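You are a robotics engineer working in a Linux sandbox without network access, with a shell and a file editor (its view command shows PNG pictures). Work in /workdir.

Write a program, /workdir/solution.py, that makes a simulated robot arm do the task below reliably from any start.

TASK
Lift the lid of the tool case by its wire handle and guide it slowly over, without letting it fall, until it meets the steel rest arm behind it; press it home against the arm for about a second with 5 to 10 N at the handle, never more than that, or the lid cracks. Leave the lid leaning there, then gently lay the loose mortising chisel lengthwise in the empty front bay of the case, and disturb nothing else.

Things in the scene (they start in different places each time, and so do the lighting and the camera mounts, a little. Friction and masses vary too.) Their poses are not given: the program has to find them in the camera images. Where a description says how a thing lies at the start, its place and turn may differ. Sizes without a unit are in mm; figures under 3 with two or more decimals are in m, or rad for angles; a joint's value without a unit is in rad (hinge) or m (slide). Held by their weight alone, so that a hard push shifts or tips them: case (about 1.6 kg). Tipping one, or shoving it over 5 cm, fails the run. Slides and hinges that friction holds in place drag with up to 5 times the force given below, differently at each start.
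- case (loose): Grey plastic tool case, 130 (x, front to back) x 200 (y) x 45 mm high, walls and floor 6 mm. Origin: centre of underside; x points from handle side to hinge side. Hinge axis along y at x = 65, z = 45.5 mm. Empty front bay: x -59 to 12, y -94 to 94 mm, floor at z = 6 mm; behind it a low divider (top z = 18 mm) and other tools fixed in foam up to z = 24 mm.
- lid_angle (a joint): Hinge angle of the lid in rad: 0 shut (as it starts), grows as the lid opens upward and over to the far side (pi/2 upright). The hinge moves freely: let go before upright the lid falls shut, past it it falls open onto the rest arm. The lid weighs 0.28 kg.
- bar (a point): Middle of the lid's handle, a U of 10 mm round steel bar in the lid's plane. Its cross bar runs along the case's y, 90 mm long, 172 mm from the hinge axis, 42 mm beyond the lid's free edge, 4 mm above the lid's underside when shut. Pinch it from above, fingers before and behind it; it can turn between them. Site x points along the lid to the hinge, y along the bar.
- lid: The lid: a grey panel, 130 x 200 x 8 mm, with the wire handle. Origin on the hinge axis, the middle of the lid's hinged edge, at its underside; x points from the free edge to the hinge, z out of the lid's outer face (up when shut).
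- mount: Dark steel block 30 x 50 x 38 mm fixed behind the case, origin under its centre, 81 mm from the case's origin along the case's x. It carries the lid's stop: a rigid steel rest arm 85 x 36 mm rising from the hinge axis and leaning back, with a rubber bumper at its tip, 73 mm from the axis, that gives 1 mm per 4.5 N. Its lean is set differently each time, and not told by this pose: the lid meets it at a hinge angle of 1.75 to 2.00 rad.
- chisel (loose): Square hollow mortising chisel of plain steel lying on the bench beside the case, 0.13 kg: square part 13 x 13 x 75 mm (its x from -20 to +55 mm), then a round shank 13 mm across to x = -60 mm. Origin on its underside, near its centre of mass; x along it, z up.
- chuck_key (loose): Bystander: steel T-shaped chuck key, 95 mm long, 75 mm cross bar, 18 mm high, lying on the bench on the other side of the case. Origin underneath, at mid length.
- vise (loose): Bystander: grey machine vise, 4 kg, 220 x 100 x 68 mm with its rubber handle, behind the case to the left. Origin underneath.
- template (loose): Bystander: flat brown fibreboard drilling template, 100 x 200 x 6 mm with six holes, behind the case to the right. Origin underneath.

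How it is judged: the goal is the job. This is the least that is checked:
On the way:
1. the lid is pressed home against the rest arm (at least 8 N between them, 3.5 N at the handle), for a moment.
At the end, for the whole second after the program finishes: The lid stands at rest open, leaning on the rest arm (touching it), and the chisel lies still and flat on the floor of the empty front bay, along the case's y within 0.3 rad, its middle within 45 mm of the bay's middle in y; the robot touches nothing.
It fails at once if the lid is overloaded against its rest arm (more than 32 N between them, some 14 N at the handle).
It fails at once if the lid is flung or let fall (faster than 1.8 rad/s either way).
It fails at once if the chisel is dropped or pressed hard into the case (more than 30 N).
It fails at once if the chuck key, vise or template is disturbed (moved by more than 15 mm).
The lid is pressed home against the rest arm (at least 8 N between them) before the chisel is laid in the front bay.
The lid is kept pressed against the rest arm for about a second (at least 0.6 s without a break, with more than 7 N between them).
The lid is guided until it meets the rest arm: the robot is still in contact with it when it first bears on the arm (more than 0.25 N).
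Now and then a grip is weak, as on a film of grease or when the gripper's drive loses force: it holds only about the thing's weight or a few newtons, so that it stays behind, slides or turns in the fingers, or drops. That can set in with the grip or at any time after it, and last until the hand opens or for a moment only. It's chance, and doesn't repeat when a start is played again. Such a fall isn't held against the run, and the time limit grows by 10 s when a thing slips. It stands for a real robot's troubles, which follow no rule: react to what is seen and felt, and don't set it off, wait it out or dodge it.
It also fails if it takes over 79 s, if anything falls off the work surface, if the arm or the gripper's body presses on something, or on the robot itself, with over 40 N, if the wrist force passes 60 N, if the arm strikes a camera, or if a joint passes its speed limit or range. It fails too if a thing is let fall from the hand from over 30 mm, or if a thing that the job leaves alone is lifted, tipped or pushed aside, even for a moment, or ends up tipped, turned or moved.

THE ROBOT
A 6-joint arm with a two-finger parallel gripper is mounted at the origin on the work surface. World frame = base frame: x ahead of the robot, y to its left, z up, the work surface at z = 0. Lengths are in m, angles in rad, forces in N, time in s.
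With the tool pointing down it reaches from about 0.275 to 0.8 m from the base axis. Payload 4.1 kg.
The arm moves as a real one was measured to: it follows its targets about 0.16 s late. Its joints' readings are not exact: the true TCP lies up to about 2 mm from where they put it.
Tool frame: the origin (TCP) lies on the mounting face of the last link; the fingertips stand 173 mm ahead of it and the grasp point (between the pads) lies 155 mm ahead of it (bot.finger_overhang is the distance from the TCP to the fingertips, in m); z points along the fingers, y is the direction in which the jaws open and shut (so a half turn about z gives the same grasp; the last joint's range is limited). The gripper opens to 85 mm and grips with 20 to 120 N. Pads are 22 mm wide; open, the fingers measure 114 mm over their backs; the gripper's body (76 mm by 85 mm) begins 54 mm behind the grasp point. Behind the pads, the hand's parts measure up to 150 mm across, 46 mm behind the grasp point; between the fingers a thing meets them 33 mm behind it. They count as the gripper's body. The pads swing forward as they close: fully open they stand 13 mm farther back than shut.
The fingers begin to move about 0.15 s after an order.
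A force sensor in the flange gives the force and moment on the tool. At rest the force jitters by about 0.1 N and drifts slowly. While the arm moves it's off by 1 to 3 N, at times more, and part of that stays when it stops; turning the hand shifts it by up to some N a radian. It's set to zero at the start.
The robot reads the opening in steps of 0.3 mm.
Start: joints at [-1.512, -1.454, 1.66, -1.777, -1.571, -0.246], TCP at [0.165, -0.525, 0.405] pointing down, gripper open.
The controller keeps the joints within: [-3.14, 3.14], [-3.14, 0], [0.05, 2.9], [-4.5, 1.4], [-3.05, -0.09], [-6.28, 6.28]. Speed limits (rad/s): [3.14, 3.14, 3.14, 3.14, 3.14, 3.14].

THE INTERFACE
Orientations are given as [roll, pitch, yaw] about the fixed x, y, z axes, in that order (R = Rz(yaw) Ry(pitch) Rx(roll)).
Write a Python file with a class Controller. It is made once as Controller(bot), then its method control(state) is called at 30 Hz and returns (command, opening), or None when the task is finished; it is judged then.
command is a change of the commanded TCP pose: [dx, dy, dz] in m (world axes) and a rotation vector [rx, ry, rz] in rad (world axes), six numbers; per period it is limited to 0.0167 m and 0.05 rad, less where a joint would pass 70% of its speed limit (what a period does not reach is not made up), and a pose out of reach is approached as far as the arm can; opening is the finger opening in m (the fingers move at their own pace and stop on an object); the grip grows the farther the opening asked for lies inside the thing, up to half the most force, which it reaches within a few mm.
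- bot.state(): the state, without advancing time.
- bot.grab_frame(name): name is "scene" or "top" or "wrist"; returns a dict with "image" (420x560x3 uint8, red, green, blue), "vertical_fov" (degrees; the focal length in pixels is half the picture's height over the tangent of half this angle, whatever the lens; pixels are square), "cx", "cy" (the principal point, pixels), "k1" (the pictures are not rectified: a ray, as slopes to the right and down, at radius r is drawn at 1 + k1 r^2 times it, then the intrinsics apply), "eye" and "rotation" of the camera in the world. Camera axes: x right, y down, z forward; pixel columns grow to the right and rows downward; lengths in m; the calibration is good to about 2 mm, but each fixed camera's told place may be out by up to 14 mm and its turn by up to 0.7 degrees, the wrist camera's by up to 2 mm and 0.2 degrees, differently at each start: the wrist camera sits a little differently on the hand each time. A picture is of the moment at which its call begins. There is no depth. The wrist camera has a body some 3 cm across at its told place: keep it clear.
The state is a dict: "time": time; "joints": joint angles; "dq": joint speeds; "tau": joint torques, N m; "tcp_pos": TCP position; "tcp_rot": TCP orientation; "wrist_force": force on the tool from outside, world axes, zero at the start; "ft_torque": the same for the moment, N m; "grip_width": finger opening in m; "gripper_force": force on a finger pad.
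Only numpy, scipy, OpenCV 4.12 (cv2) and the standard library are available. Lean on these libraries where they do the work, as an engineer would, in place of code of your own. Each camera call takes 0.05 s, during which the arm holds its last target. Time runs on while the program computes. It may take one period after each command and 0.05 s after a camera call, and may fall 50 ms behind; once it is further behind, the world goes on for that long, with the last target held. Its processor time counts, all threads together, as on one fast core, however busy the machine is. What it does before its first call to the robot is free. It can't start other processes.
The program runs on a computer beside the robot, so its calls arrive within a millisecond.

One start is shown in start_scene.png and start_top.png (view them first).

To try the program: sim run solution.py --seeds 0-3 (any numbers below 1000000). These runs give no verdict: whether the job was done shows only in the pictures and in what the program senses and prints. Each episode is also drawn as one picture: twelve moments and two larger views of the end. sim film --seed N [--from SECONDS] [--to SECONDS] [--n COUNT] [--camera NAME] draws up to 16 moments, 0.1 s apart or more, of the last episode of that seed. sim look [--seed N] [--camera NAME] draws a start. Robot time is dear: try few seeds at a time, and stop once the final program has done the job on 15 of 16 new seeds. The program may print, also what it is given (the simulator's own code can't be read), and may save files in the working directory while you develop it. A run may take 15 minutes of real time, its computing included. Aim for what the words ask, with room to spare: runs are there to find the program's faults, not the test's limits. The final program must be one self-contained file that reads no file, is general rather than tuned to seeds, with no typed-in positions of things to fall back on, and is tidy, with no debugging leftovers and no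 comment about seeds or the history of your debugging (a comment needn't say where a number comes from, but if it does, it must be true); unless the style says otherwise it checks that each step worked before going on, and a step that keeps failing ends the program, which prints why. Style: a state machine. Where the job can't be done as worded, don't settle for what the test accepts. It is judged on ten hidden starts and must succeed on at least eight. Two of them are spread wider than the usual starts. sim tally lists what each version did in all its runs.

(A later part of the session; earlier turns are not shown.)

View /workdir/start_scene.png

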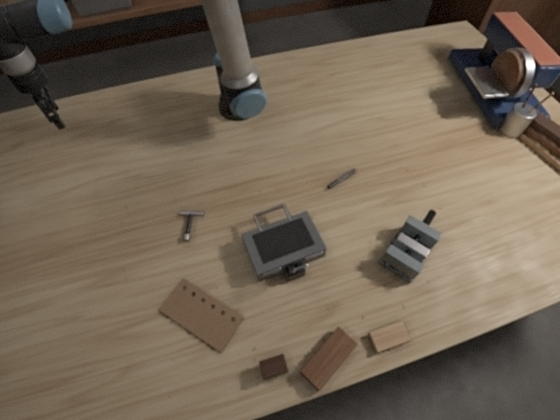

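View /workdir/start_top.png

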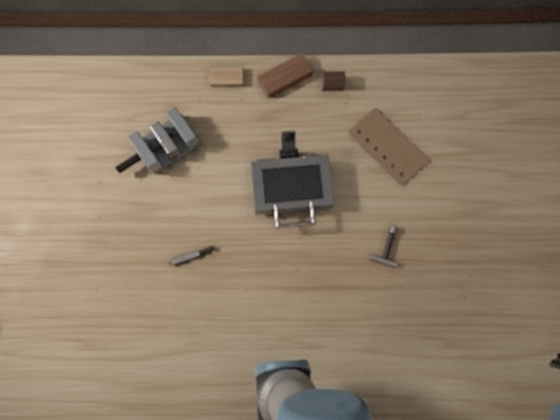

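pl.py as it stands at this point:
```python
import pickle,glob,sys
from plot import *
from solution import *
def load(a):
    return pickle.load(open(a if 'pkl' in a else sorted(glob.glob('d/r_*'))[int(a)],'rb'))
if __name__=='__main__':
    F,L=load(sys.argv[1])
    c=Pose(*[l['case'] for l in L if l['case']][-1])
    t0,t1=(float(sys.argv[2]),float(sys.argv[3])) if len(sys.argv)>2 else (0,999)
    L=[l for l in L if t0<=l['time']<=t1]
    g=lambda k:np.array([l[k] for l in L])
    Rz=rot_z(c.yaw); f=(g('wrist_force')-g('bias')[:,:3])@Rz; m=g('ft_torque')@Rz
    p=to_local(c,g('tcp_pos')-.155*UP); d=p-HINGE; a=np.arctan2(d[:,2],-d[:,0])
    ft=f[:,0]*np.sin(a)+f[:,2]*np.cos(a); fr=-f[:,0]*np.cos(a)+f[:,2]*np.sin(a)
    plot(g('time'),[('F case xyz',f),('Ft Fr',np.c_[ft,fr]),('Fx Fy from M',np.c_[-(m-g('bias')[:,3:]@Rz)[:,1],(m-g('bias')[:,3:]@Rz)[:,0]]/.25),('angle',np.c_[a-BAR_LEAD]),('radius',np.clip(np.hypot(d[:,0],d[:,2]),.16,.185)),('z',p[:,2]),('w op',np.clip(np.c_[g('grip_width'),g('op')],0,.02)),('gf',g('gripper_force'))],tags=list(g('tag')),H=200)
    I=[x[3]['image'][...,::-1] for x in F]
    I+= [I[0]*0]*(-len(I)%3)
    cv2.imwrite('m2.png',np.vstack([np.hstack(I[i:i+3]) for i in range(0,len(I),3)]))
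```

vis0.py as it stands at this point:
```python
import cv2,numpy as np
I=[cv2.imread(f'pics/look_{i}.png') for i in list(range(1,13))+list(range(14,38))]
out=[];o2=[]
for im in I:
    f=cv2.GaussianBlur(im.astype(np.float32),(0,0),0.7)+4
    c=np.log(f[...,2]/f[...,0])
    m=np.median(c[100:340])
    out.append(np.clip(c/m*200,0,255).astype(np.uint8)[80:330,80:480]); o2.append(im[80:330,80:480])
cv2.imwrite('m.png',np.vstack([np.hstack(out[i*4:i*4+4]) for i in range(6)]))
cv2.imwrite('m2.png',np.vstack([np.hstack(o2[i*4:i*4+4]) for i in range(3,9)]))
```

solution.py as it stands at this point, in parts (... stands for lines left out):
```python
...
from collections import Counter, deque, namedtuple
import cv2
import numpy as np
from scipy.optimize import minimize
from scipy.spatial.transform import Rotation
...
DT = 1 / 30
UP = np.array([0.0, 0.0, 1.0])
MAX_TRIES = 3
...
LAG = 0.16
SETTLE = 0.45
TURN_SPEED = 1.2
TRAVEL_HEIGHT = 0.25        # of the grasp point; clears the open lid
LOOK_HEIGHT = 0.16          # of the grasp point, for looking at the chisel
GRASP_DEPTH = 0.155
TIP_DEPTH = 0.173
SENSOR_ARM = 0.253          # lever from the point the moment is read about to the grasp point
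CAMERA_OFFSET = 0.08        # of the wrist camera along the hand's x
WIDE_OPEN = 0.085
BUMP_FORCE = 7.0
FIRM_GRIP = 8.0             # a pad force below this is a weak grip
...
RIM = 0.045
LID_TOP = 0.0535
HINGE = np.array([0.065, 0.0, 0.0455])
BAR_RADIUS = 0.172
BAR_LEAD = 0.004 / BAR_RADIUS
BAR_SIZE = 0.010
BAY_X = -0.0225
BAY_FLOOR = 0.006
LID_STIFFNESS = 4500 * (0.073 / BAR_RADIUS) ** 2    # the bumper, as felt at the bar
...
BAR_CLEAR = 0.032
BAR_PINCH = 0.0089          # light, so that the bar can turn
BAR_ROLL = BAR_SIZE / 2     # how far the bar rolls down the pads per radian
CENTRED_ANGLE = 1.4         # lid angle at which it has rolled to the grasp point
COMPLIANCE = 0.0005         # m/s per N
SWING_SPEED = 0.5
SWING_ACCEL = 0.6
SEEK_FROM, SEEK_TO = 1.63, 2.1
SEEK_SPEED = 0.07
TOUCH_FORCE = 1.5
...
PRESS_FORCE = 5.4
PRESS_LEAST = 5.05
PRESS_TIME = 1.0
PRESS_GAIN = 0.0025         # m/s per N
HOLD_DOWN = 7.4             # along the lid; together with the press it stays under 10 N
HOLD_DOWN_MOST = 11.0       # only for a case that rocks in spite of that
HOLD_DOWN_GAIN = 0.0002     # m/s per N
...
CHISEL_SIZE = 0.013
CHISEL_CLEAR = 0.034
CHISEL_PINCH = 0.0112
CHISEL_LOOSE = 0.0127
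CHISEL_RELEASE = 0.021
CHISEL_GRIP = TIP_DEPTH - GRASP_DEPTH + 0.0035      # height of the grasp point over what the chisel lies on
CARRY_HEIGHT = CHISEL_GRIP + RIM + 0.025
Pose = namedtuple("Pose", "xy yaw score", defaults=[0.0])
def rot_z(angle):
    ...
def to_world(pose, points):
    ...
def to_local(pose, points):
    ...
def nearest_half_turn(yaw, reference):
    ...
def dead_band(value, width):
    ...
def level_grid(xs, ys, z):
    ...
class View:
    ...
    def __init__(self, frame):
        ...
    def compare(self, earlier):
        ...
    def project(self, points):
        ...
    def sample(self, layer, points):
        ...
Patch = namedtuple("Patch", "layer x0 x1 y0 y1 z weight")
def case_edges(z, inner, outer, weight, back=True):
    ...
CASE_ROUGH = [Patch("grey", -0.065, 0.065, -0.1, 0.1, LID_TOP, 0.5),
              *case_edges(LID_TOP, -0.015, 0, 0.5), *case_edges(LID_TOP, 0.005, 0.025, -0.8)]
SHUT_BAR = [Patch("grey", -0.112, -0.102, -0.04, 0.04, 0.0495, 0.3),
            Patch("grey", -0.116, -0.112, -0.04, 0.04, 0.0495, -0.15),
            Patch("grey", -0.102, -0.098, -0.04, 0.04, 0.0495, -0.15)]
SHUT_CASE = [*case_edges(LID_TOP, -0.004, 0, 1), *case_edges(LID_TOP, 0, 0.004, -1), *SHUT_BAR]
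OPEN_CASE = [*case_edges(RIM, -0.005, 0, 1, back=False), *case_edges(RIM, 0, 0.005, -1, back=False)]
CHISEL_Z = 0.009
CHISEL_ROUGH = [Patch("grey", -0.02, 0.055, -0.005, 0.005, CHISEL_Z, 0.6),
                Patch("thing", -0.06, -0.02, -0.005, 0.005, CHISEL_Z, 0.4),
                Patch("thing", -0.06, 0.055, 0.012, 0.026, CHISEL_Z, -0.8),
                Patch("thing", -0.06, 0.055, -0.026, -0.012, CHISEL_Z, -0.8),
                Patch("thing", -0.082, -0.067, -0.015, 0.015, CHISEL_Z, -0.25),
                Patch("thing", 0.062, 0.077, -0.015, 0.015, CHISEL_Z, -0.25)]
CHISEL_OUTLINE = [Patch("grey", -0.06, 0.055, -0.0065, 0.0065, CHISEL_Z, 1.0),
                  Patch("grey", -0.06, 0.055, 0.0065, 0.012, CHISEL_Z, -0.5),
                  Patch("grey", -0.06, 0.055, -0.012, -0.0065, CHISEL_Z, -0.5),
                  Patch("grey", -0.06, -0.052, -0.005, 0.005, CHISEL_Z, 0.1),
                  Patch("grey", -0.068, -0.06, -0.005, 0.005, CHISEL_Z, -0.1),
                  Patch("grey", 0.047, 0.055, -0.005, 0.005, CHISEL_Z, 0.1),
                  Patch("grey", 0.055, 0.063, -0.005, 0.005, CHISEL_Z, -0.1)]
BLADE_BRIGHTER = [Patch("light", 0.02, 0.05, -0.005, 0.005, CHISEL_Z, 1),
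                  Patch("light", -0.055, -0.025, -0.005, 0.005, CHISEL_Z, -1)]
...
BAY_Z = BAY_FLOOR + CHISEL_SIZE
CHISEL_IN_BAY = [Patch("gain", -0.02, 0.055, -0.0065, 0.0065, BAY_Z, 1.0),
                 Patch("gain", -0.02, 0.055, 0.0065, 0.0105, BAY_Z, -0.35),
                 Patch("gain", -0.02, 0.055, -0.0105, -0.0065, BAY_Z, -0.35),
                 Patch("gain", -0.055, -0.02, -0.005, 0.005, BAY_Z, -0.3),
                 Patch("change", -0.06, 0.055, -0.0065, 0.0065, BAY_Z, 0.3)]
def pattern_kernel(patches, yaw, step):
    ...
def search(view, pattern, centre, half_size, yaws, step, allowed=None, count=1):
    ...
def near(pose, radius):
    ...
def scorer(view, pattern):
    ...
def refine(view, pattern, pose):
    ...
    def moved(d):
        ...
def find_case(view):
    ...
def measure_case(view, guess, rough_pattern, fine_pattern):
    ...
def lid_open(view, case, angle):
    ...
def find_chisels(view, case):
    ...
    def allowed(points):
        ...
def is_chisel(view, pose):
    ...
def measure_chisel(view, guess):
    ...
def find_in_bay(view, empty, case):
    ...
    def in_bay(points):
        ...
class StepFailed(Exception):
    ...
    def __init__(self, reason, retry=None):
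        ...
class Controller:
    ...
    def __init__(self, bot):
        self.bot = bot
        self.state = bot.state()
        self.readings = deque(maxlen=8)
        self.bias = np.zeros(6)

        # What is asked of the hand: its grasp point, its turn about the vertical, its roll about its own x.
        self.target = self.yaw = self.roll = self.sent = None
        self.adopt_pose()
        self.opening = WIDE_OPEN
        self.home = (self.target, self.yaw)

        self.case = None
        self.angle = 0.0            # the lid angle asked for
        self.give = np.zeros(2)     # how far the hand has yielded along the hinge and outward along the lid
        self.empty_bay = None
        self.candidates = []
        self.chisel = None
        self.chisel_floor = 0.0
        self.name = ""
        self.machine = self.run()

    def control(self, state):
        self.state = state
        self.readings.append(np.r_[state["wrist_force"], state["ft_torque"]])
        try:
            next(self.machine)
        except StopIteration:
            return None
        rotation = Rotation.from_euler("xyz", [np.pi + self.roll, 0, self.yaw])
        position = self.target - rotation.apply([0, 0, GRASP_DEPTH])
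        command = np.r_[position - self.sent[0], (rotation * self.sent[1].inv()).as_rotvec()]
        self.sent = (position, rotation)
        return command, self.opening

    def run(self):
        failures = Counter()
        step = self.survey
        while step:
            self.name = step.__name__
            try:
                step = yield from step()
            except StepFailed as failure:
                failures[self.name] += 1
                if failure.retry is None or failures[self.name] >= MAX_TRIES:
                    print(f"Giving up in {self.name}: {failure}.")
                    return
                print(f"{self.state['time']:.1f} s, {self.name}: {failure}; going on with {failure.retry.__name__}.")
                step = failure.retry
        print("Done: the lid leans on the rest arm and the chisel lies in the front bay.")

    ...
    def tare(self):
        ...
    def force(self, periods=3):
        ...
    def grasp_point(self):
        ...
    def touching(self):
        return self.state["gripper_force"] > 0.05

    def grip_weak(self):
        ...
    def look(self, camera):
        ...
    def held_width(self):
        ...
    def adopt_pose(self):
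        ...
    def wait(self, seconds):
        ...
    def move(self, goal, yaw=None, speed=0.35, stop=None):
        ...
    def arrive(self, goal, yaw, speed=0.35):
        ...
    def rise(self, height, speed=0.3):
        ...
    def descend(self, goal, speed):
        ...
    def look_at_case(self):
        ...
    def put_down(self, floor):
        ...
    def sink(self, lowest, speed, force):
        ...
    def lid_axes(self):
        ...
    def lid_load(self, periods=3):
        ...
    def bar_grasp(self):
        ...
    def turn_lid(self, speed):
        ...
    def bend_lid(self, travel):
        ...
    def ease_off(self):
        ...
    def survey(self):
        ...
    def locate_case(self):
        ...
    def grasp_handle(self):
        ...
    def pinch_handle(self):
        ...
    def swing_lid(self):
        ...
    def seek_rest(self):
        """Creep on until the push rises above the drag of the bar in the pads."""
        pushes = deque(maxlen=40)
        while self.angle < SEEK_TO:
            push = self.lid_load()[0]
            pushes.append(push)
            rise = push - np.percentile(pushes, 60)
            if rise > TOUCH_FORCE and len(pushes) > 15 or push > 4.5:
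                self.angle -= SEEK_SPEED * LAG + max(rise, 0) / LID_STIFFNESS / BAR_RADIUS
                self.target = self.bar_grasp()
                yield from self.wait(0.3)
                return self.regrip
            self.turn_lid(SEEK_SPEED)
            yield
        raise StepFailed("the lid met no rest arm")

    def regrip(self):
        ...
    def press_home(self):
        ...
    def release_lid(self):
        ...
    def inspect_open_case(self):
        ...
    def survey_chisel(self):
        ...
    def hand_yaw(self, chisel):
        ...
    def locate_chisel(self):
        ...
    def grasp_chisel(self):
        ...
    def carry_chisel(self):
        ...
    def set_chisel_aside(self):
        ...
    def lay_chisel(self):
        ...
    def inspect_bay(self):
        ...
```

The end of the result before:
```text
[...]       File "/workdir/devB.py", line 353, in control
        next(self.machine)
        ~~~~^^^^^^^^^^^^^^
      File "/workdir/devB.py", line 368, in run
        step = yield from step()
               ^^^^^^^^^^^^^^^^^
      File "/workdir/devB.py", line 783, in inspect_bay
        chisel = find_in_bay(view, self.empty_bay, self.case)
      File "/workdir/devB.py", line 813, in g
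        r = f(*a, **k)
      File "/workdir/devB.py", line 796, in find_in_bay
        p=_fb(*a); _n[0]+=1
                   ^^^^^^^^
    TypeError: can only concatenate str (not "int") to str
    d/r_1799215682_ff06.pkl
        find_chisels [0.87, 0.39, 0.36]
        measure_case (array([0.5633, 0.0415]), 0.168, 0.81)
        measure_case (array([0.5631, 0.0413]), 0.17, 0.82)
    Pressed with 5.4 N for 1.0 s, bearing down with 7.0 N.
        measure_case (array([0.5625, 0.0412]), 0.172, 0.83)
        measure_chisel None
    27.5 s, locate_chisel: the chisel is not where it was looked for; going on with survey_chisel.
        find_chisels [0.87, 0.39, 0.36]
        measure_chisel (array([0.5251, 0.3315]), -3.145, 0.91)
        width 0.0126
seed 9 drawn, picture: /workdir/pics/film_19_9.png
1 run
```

```bash
cd /workdir; sed -i 's/_n\b/_cnt/g; /once(.key.)/d' injB.py; cat solution.py injB.py devtail.py > devB.py; sim run devB.py --seeds 23; cat solution.py devtail.py > dev.py;  sim run dev.py --seeds 13,17,22,33
```

```text
seed 23: ran (54.05 s, 0.8 s of it while the program computed)
  peaks (forces smoothed over 0.04 s; joint_speed as a share of its limit): {'wrist_N': 9.31, 'joint_speed': 0.53}
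  printed:
    d/r_1799215782_e70f.pkl
        find_chisels [0.82, 0.5, 0.38]
        measure_case (array([ 0.5599, -0.0484]), -0.231, 0.84)
    Pressed with 5.4 N for 1.0 s, bearing down with 7.5 N.
        measure_case (array([ 0.5596, -0.0487]), -0.229, 0.84)
        measure_chisel (array([ 0.5038, -0.2252]), 1.966, 0.99)
        width 0.0126
        find_in_bay (array([ 0.5368, -0.0466]), 1.582, 1.01)
    40.1 s, inspect_bay: the chisel lies askew in the bay; going on with grasp_chisel.
        find_in_bay (array([ 0.5374, -0.0438]), 1.333, 1.01)
    Done: the lid leans on the rest arm and the chisel lies in the front bay.
seed 23 drawn, picture: /workdir/pics/film_20_23.png
1 run
seed 13: ran (43.6 s, 0.38 s of it while the program computed)
  peaks (forces smoothed over 0.04 s; joint_speed as a share of its limit): {'wrist_N': 8.6, 'joint_speed': 0.42}
  printed:
    d/r_1799215885_25cd.pkl
        find_chisels [0.71, 0.58]
        measure_case (array([0.5802, 0.0514]), -0.143, 0.87)
        measure_case (array([0.5801, 0.0512]), -0.14, 0.87)
    Pressed with 5.4 N for 1.0 s, bearing down with 7.4 N.
        measure_case (array([0.5794, 0.0513]), -0.14, 0.86)
        measure_chisel (array([ 0.5114, -0.1395]), -2.78, 1.0)
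        width 0.0130
        find_in_bay (array([0.5578, 0.0547]), -1.71, 0.94)
    Done: the lid leans on the rest arm and the chisel lies in the front bay.
seed 17: ran (42.36 s, 0.51 s of it while the program computed)
  peaks (forces smoothed over 0.04 s; joint_speed as a share of its limit): {'wrist_N': 9.12, 'joint_speed': 0.4}
  printed:
    d/r_1799215885_c124.pkl
        find_chisels [0.6, 0.52, 0.38]
        measure_case (array([ 0.5831, -0.1076]), -0.075, 0.88)
        measure_case (array([ 0.5828, -0.1076]), -0.076, 0.87)
    Pressed with 5.4 N for 1.0 s, bearing down with 7.2 N.
        measure_case (array([ 0.5822, -0.1077]), -0.078, 0.85)
        measure_chisel (array([0.422 , 0.2041]), 5.426, 1.03)
        width 0.0130
        find_in_bay (array([ 0.5601, -0.1057]), -1.654, 0.64)
    Done: the lid leans on the rest arm and the chisel lies in the front bay.
seed 22: ran (41.73 s, 0.36 s of it while the program computed)
  peaks (forces smoothed over 0.04 s; joint_speed as a share of its limit): {'wrist_N': 8.96, 'joint_speed': 0.39}
  printed:
    d/r_1799215885_8043.pkl
        find_chisels [0.78, 0.49, 0.37]
        measure_case (array([ 0.5995, -0.0578]), 0.096, 0.86)
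    Pressed with 5.4 N for 1.0 s, bearing down with 7.1 N.
        measure_case (array([ 0.5991, -0.058 ]), 0.1, 0.85)
        measure_chisel (array([0.5419, 0.335 ]), 2.214, 1.0)
        width 0.0124
        find_in_bay (array([ 0.5769, -0.0625]), 1.668, 1.02)
    Done: the lid leans on the rest arm and the chisel lies in the front bay.
seed 33: ran (42.37 s, 0.53 s of it while the program computed)
  peaks (forces smoothed over 0.04 s; joint_speed as a share of its limit): {'wrist_N': 9.84, 'joint_speed': 0.41}
  printed:
    d/r_1799215885_3add.pkl
        find_chisels [0.8, 0.49, 0.31]
        measure_case (array([0.629 , 0.0773]), -0.142, 0.82)
    Pressed with 5.3 N for 1.0 s, bearing down with 7.0 N.
        measure_case (array([0.6286, 0.0773]), -0.145, 0.84)
        measure_chisel (array([ 0.3791, -0.3488]), 1.801, 1.0)
        width 0.0124
        find_in_bay (array([0.6058, 0.0766]), 1.423, 1.09)
    Done: the lid leans on the rest arm and the chisel lies in the front bay.
seed 13 drawn, picture: /workdir/pics/film_24_13.png
seed 17 drawn, picture: /workdir/pics/film_24_17.png
seed 22 drawn, picture: /workdir/pics/film_24_22.png
seed 33 drawn, picture: /workdir/pics/film_24_33.png
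4 run
```

View /workdir/pics/film_24_13.png

```bash
cd /workdir; cat > t8.py <<'E'
from pl import *
for f in sys.argv[1:]:
    F,L=load(f); g=lambda k,S:np.array([l[k] for l in S]); o=[f[-8:-4]]
    c=Pose(*L[-1]['case'])
    for tag in ('grasp_handle','swing_lid','seek_rest','press_home','grasp_chisel','lay_chisel'):
        S=[l for l in L if l['tag']==tag]
        if not S: continue
        k=len(S)//2 if 'grasp' in tag else 0
        w=(g('wrist_force',S)-g('bias',S)[:,:3])[k:]
        o.append('%s %.1f'%(tag[:7],np.linalg.norm(w,axis=1).max()))
    S=[l for l in L if l['tag']=='seek_rest']
    a=g('angle',S); m=(g('ft_torque',S)-g('bias',S)[:,3:])@rot_z(c.yaw); fz=(g('wrist_force',S)-g('bias',S)[:,:3])[:,2]
    push=np.convolve(m[:,1]/.253*np.sin(a)-fz*np.cos(a),np.ones(3)/3,'valid')
    rise=[push[i]-np.percentile(push[max(0,i-39):i+1],60) for i in range(15,len(push)-16)]
    o.append('rest %.2f drag %.1f maxdrag %.1f falserise %.2f peak %.1f give %s'%(a[-1],np.median(push),push[:-16].max(),max(rise),push.max(),(S[-1]['give']*1e3).round(1)))
    S=[l for l in L if l['tag']=='press_home']; o.append('T %.1f travel %.1f'%(S[-1]['time']-S[0]['time'],(g('angle',S).max()-S[0]['angle'])*172))
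    o.append('mingf %.0f'%min(l['gripper_force'] for l in L if l['tag'] in('swing_lid','seek_rest','press_home','carry_chisel')))
    print(*o)
E
python3 t8.py d/r_17992152* d/r_17992157* d/r_17992158*
```

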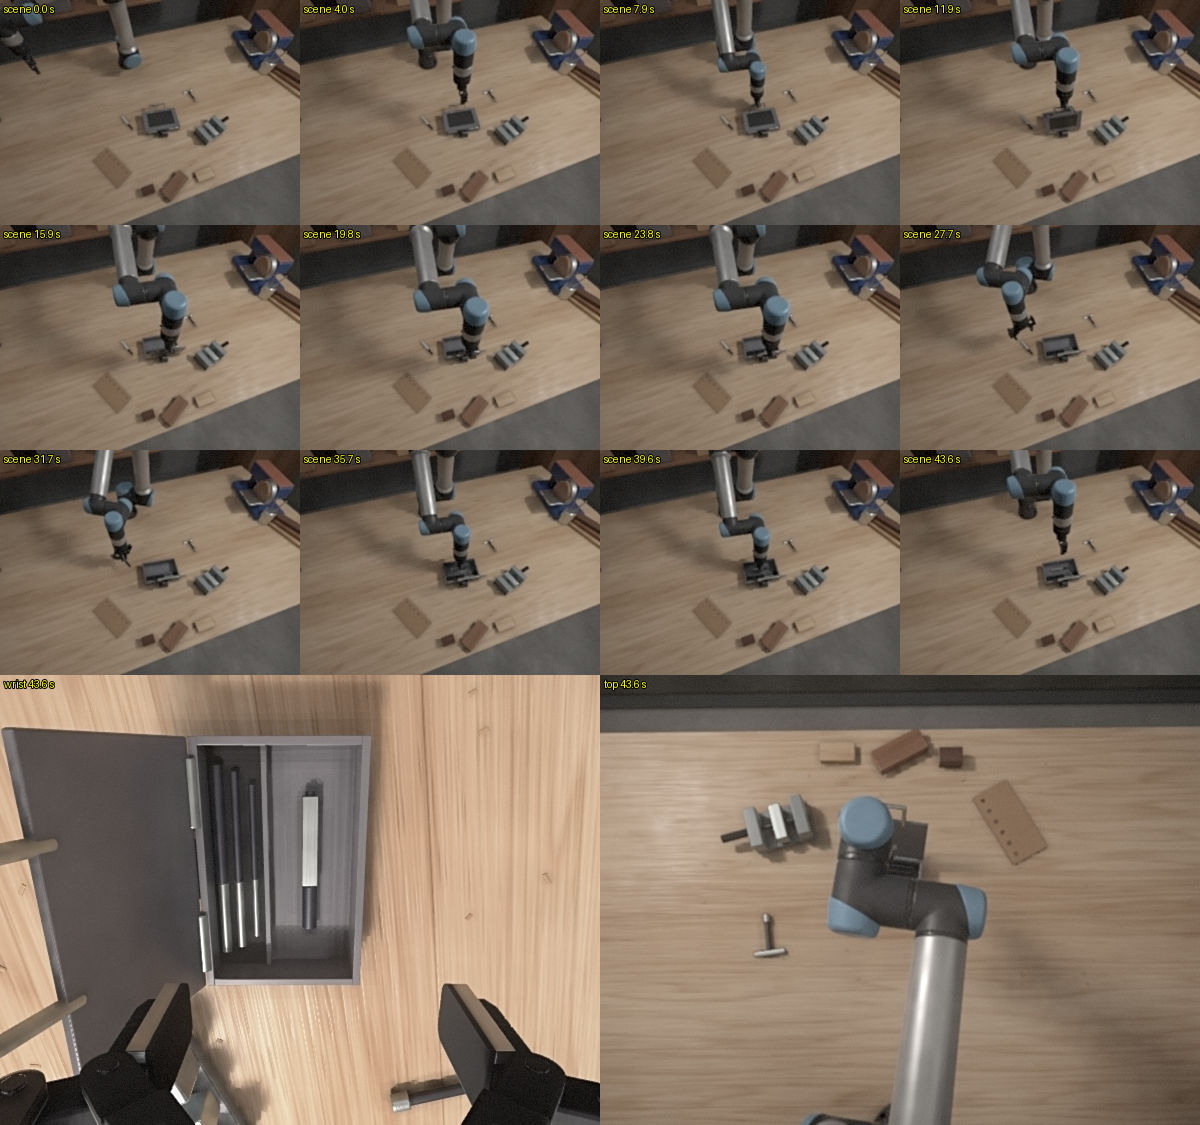

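```text
3007 grasp_h 4.1 swing_l 4.9 seek_re 4.2 press_h 9.4 grasp_c 4.5 lay_chi 7.1 rest 1.88 drag 1.9 maxdrag 2.1 falserise 0.24 peak 3.8 give [-1.1  0.2] T 3.3 travel 5.7 mingf 16
4c3b grasp_h 6.2 swing_l 4.9 seek_re 4.7 press_h 9.4 grasp_c 2.5 lay_chi 6.5 rest 1.82 drag 1.9 maxdrag 2.1 falserise 0.13 peak 3.9 give [-0.6  0.1] T 3.1 travel 5.6 mingf 16
8f7b grasp_h 4.8 swing_l 5.5 seek_re 4.2 press_h 9.5 grasp_c 3.5 lay_chi 5.1 rest 2.00 drag 1.6 maxdrag 1.9 falserise 0.12 peak 3.6 give [-1.3  0.2] T 3.3 travel 5.8 mingf 16
af2d grasp_h 3.0 swing_l 5.6 seek_re 4.2 press_h 8.9 grasp_c 2.7 lay_chi 6.1 rest 1.99 drag 1.5 maxdrag 1.9 falserise 0.13 peak 3.4 give [-2.7  0. ] T 3.2 travel 5.3 mingf 16
e70f grasp_h 4.4 swing_l 4.5 seek_re 3.2 press_h 9.6 grasp_c 3.7 lay_chi 6.5 rest 1.92 drag 1.5 maxdrag 1.8 falserise 0.11 peak 3.4 give [-0.   0.1] T 3.2 travel 6.0 mingf 16
25cd grasp_h 4.8 swing_l 4.4 seek_re 4.2 press_h 9.3 grasp_c 3.6 lay_chi 6.4 rest 1.95 drag 1.6 maxdrag 1.9 falserise 0.18 peak 3.7 give [-0.5  0.2] T 3.2 travel 5.6 mingf 16
3add grasp_h 1.2 swing_l 5.4 seek_re 4.5 press_h 9.2 grasp_c 3.2 lay_chi 4.8 rest 1.77 drag 1.5 maxdrag 1.6 falserise 0.08 peak 3.6 give [-1.3  0.3] T 3.5 travel 6.2 mingf 16
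8043 grasp_h 5.3 swing_l 4.8 seek_re 4.2 press_h 9.3 grasp_c 2.8 lay_chi 6.0 rest 1.80 drag 1.8 maxdrag 2.0 falserise 0.05 peak 3.9 give [-0.6  0.1] T 3.2 travel 5.4 mingf 16
c124 grasp_h 4.3 swing_l 4.7 seek_re 3.5 press_h 9.5 grasp_c 3.6 lay_chi 5.9 rest 1.87 drag 1.4 maxdrag 1.7 falserise 0.27 peak 3.7 give [-0.4  0.2] T 3.3 travel 6.2 mingf 16
```

```bash
cd /workdir; python3 - <<'E'
s=open('solution.py').read()
def rep(a,b):
    global s
    assert s.count(a)==1,a
    s=s.replace(a,b)
rep('''        self.bias = np.zeros(6)
''','''        self.pad_forces = deque(maxlen=4)
        self.bias = np.zeros(6)
''')
rep('''state["ft_torque"]])
        try:''','''state["ft_torque"]])
        self.pad_forces.append(state["gripper_force"])
        try:''')
rep('''        return self.state["gripper_force"] > 0.05
''','''        """Whether a pad bears on something, or did a moment ago."""
        return max(self.pad_forces) > 0.05
''')
rep('''        """Creep on until the push rises above the drag of the bar in the pads."""''','''        """Creep on until the push rises above the drag of the bar in the pads, or forces a weak grip open."""''')
rep('''            if rise > TOUCH_FORCE and len(pushes) > 15 or push > 4.5:
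''','''            forced_open = self.state["grip_width"] > BAR_SIZE + 0.003
            if (rise > TOUCH_FORCE and len(pushes) > 15) or push > 4.5 or forced_open:
''')
rep('''        self.name = ""
''','')
rep('''            self.name = step.__name__
''','''            name = step.__name__
''')
s=s.replace("self.name","name")
open('solution.py','w').write(s)
E
for s in $(seq 100 147); do sim look --seed $s --camera top >/dev/null; done; ls pics | grep -c look
python3 - <<'E'
from pl import *
import glob
for f in sorted(glob.glob('d/r_17992152*')+glob.glob('d/r_17992158*')):
    F,L=load(f); l=min(L,key=lambda l:l['joints'][2]); print(round(l['joints'][2],2),np.hypot(*l['tcp_pos'][:2]).round(3),l['tcp_pos'][2].round(3),end=' | ')
print()
Fr=F[0][3]; o=[]
for i in range(39,87):
    im=cv2.imread(f'pics/look_{i}.png'); Fr['image']=im[...,::-1].copy(); v=View(Fr); c=find_case(v); ch=find_chisels(v,c)
    P=to_world(c,[[-.065,-.1,.0535],[.065,-.1,.0535],[.065,.1,.0535],[-.065,.1,.0535]]); cv2.polylines(im,[v.project(P).astype(int)],True,(0,255,0))
    for k,p in enumerate(ch):
        q=v.project(to_world(p,[[-.06,0,.01],[.055,0,.01]])).astype(int); cv2.arrowedLine(im,q[0],q[1],(0,0,255) if k==0 else (255,128,0))
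    im=im[120:320,80:480].copy(); cv2.putText(im,'%d %.2f '%(i+61,c.score)+' '.join('%.2f'%p.score for p in ch),(5,192),0,.45,(0,0,0)); o.append(im)
cv2.imwrite('m.png',np.vstack([np.hstack(o[i*5:i*5+5]) for i in range(9)]))
E
```

View /workdir/m.png

```text
86
1.17 0.702 0.404 | 1.15 0.706 0.407 | 1.1 0.725 0.397 | 0.85 0.776 0.397 | 1.14 0.713 0.4 | 1.03 0.734 0.408 | 1.13 0.71 0.407 | 1.13 0.713 0.404 |
```

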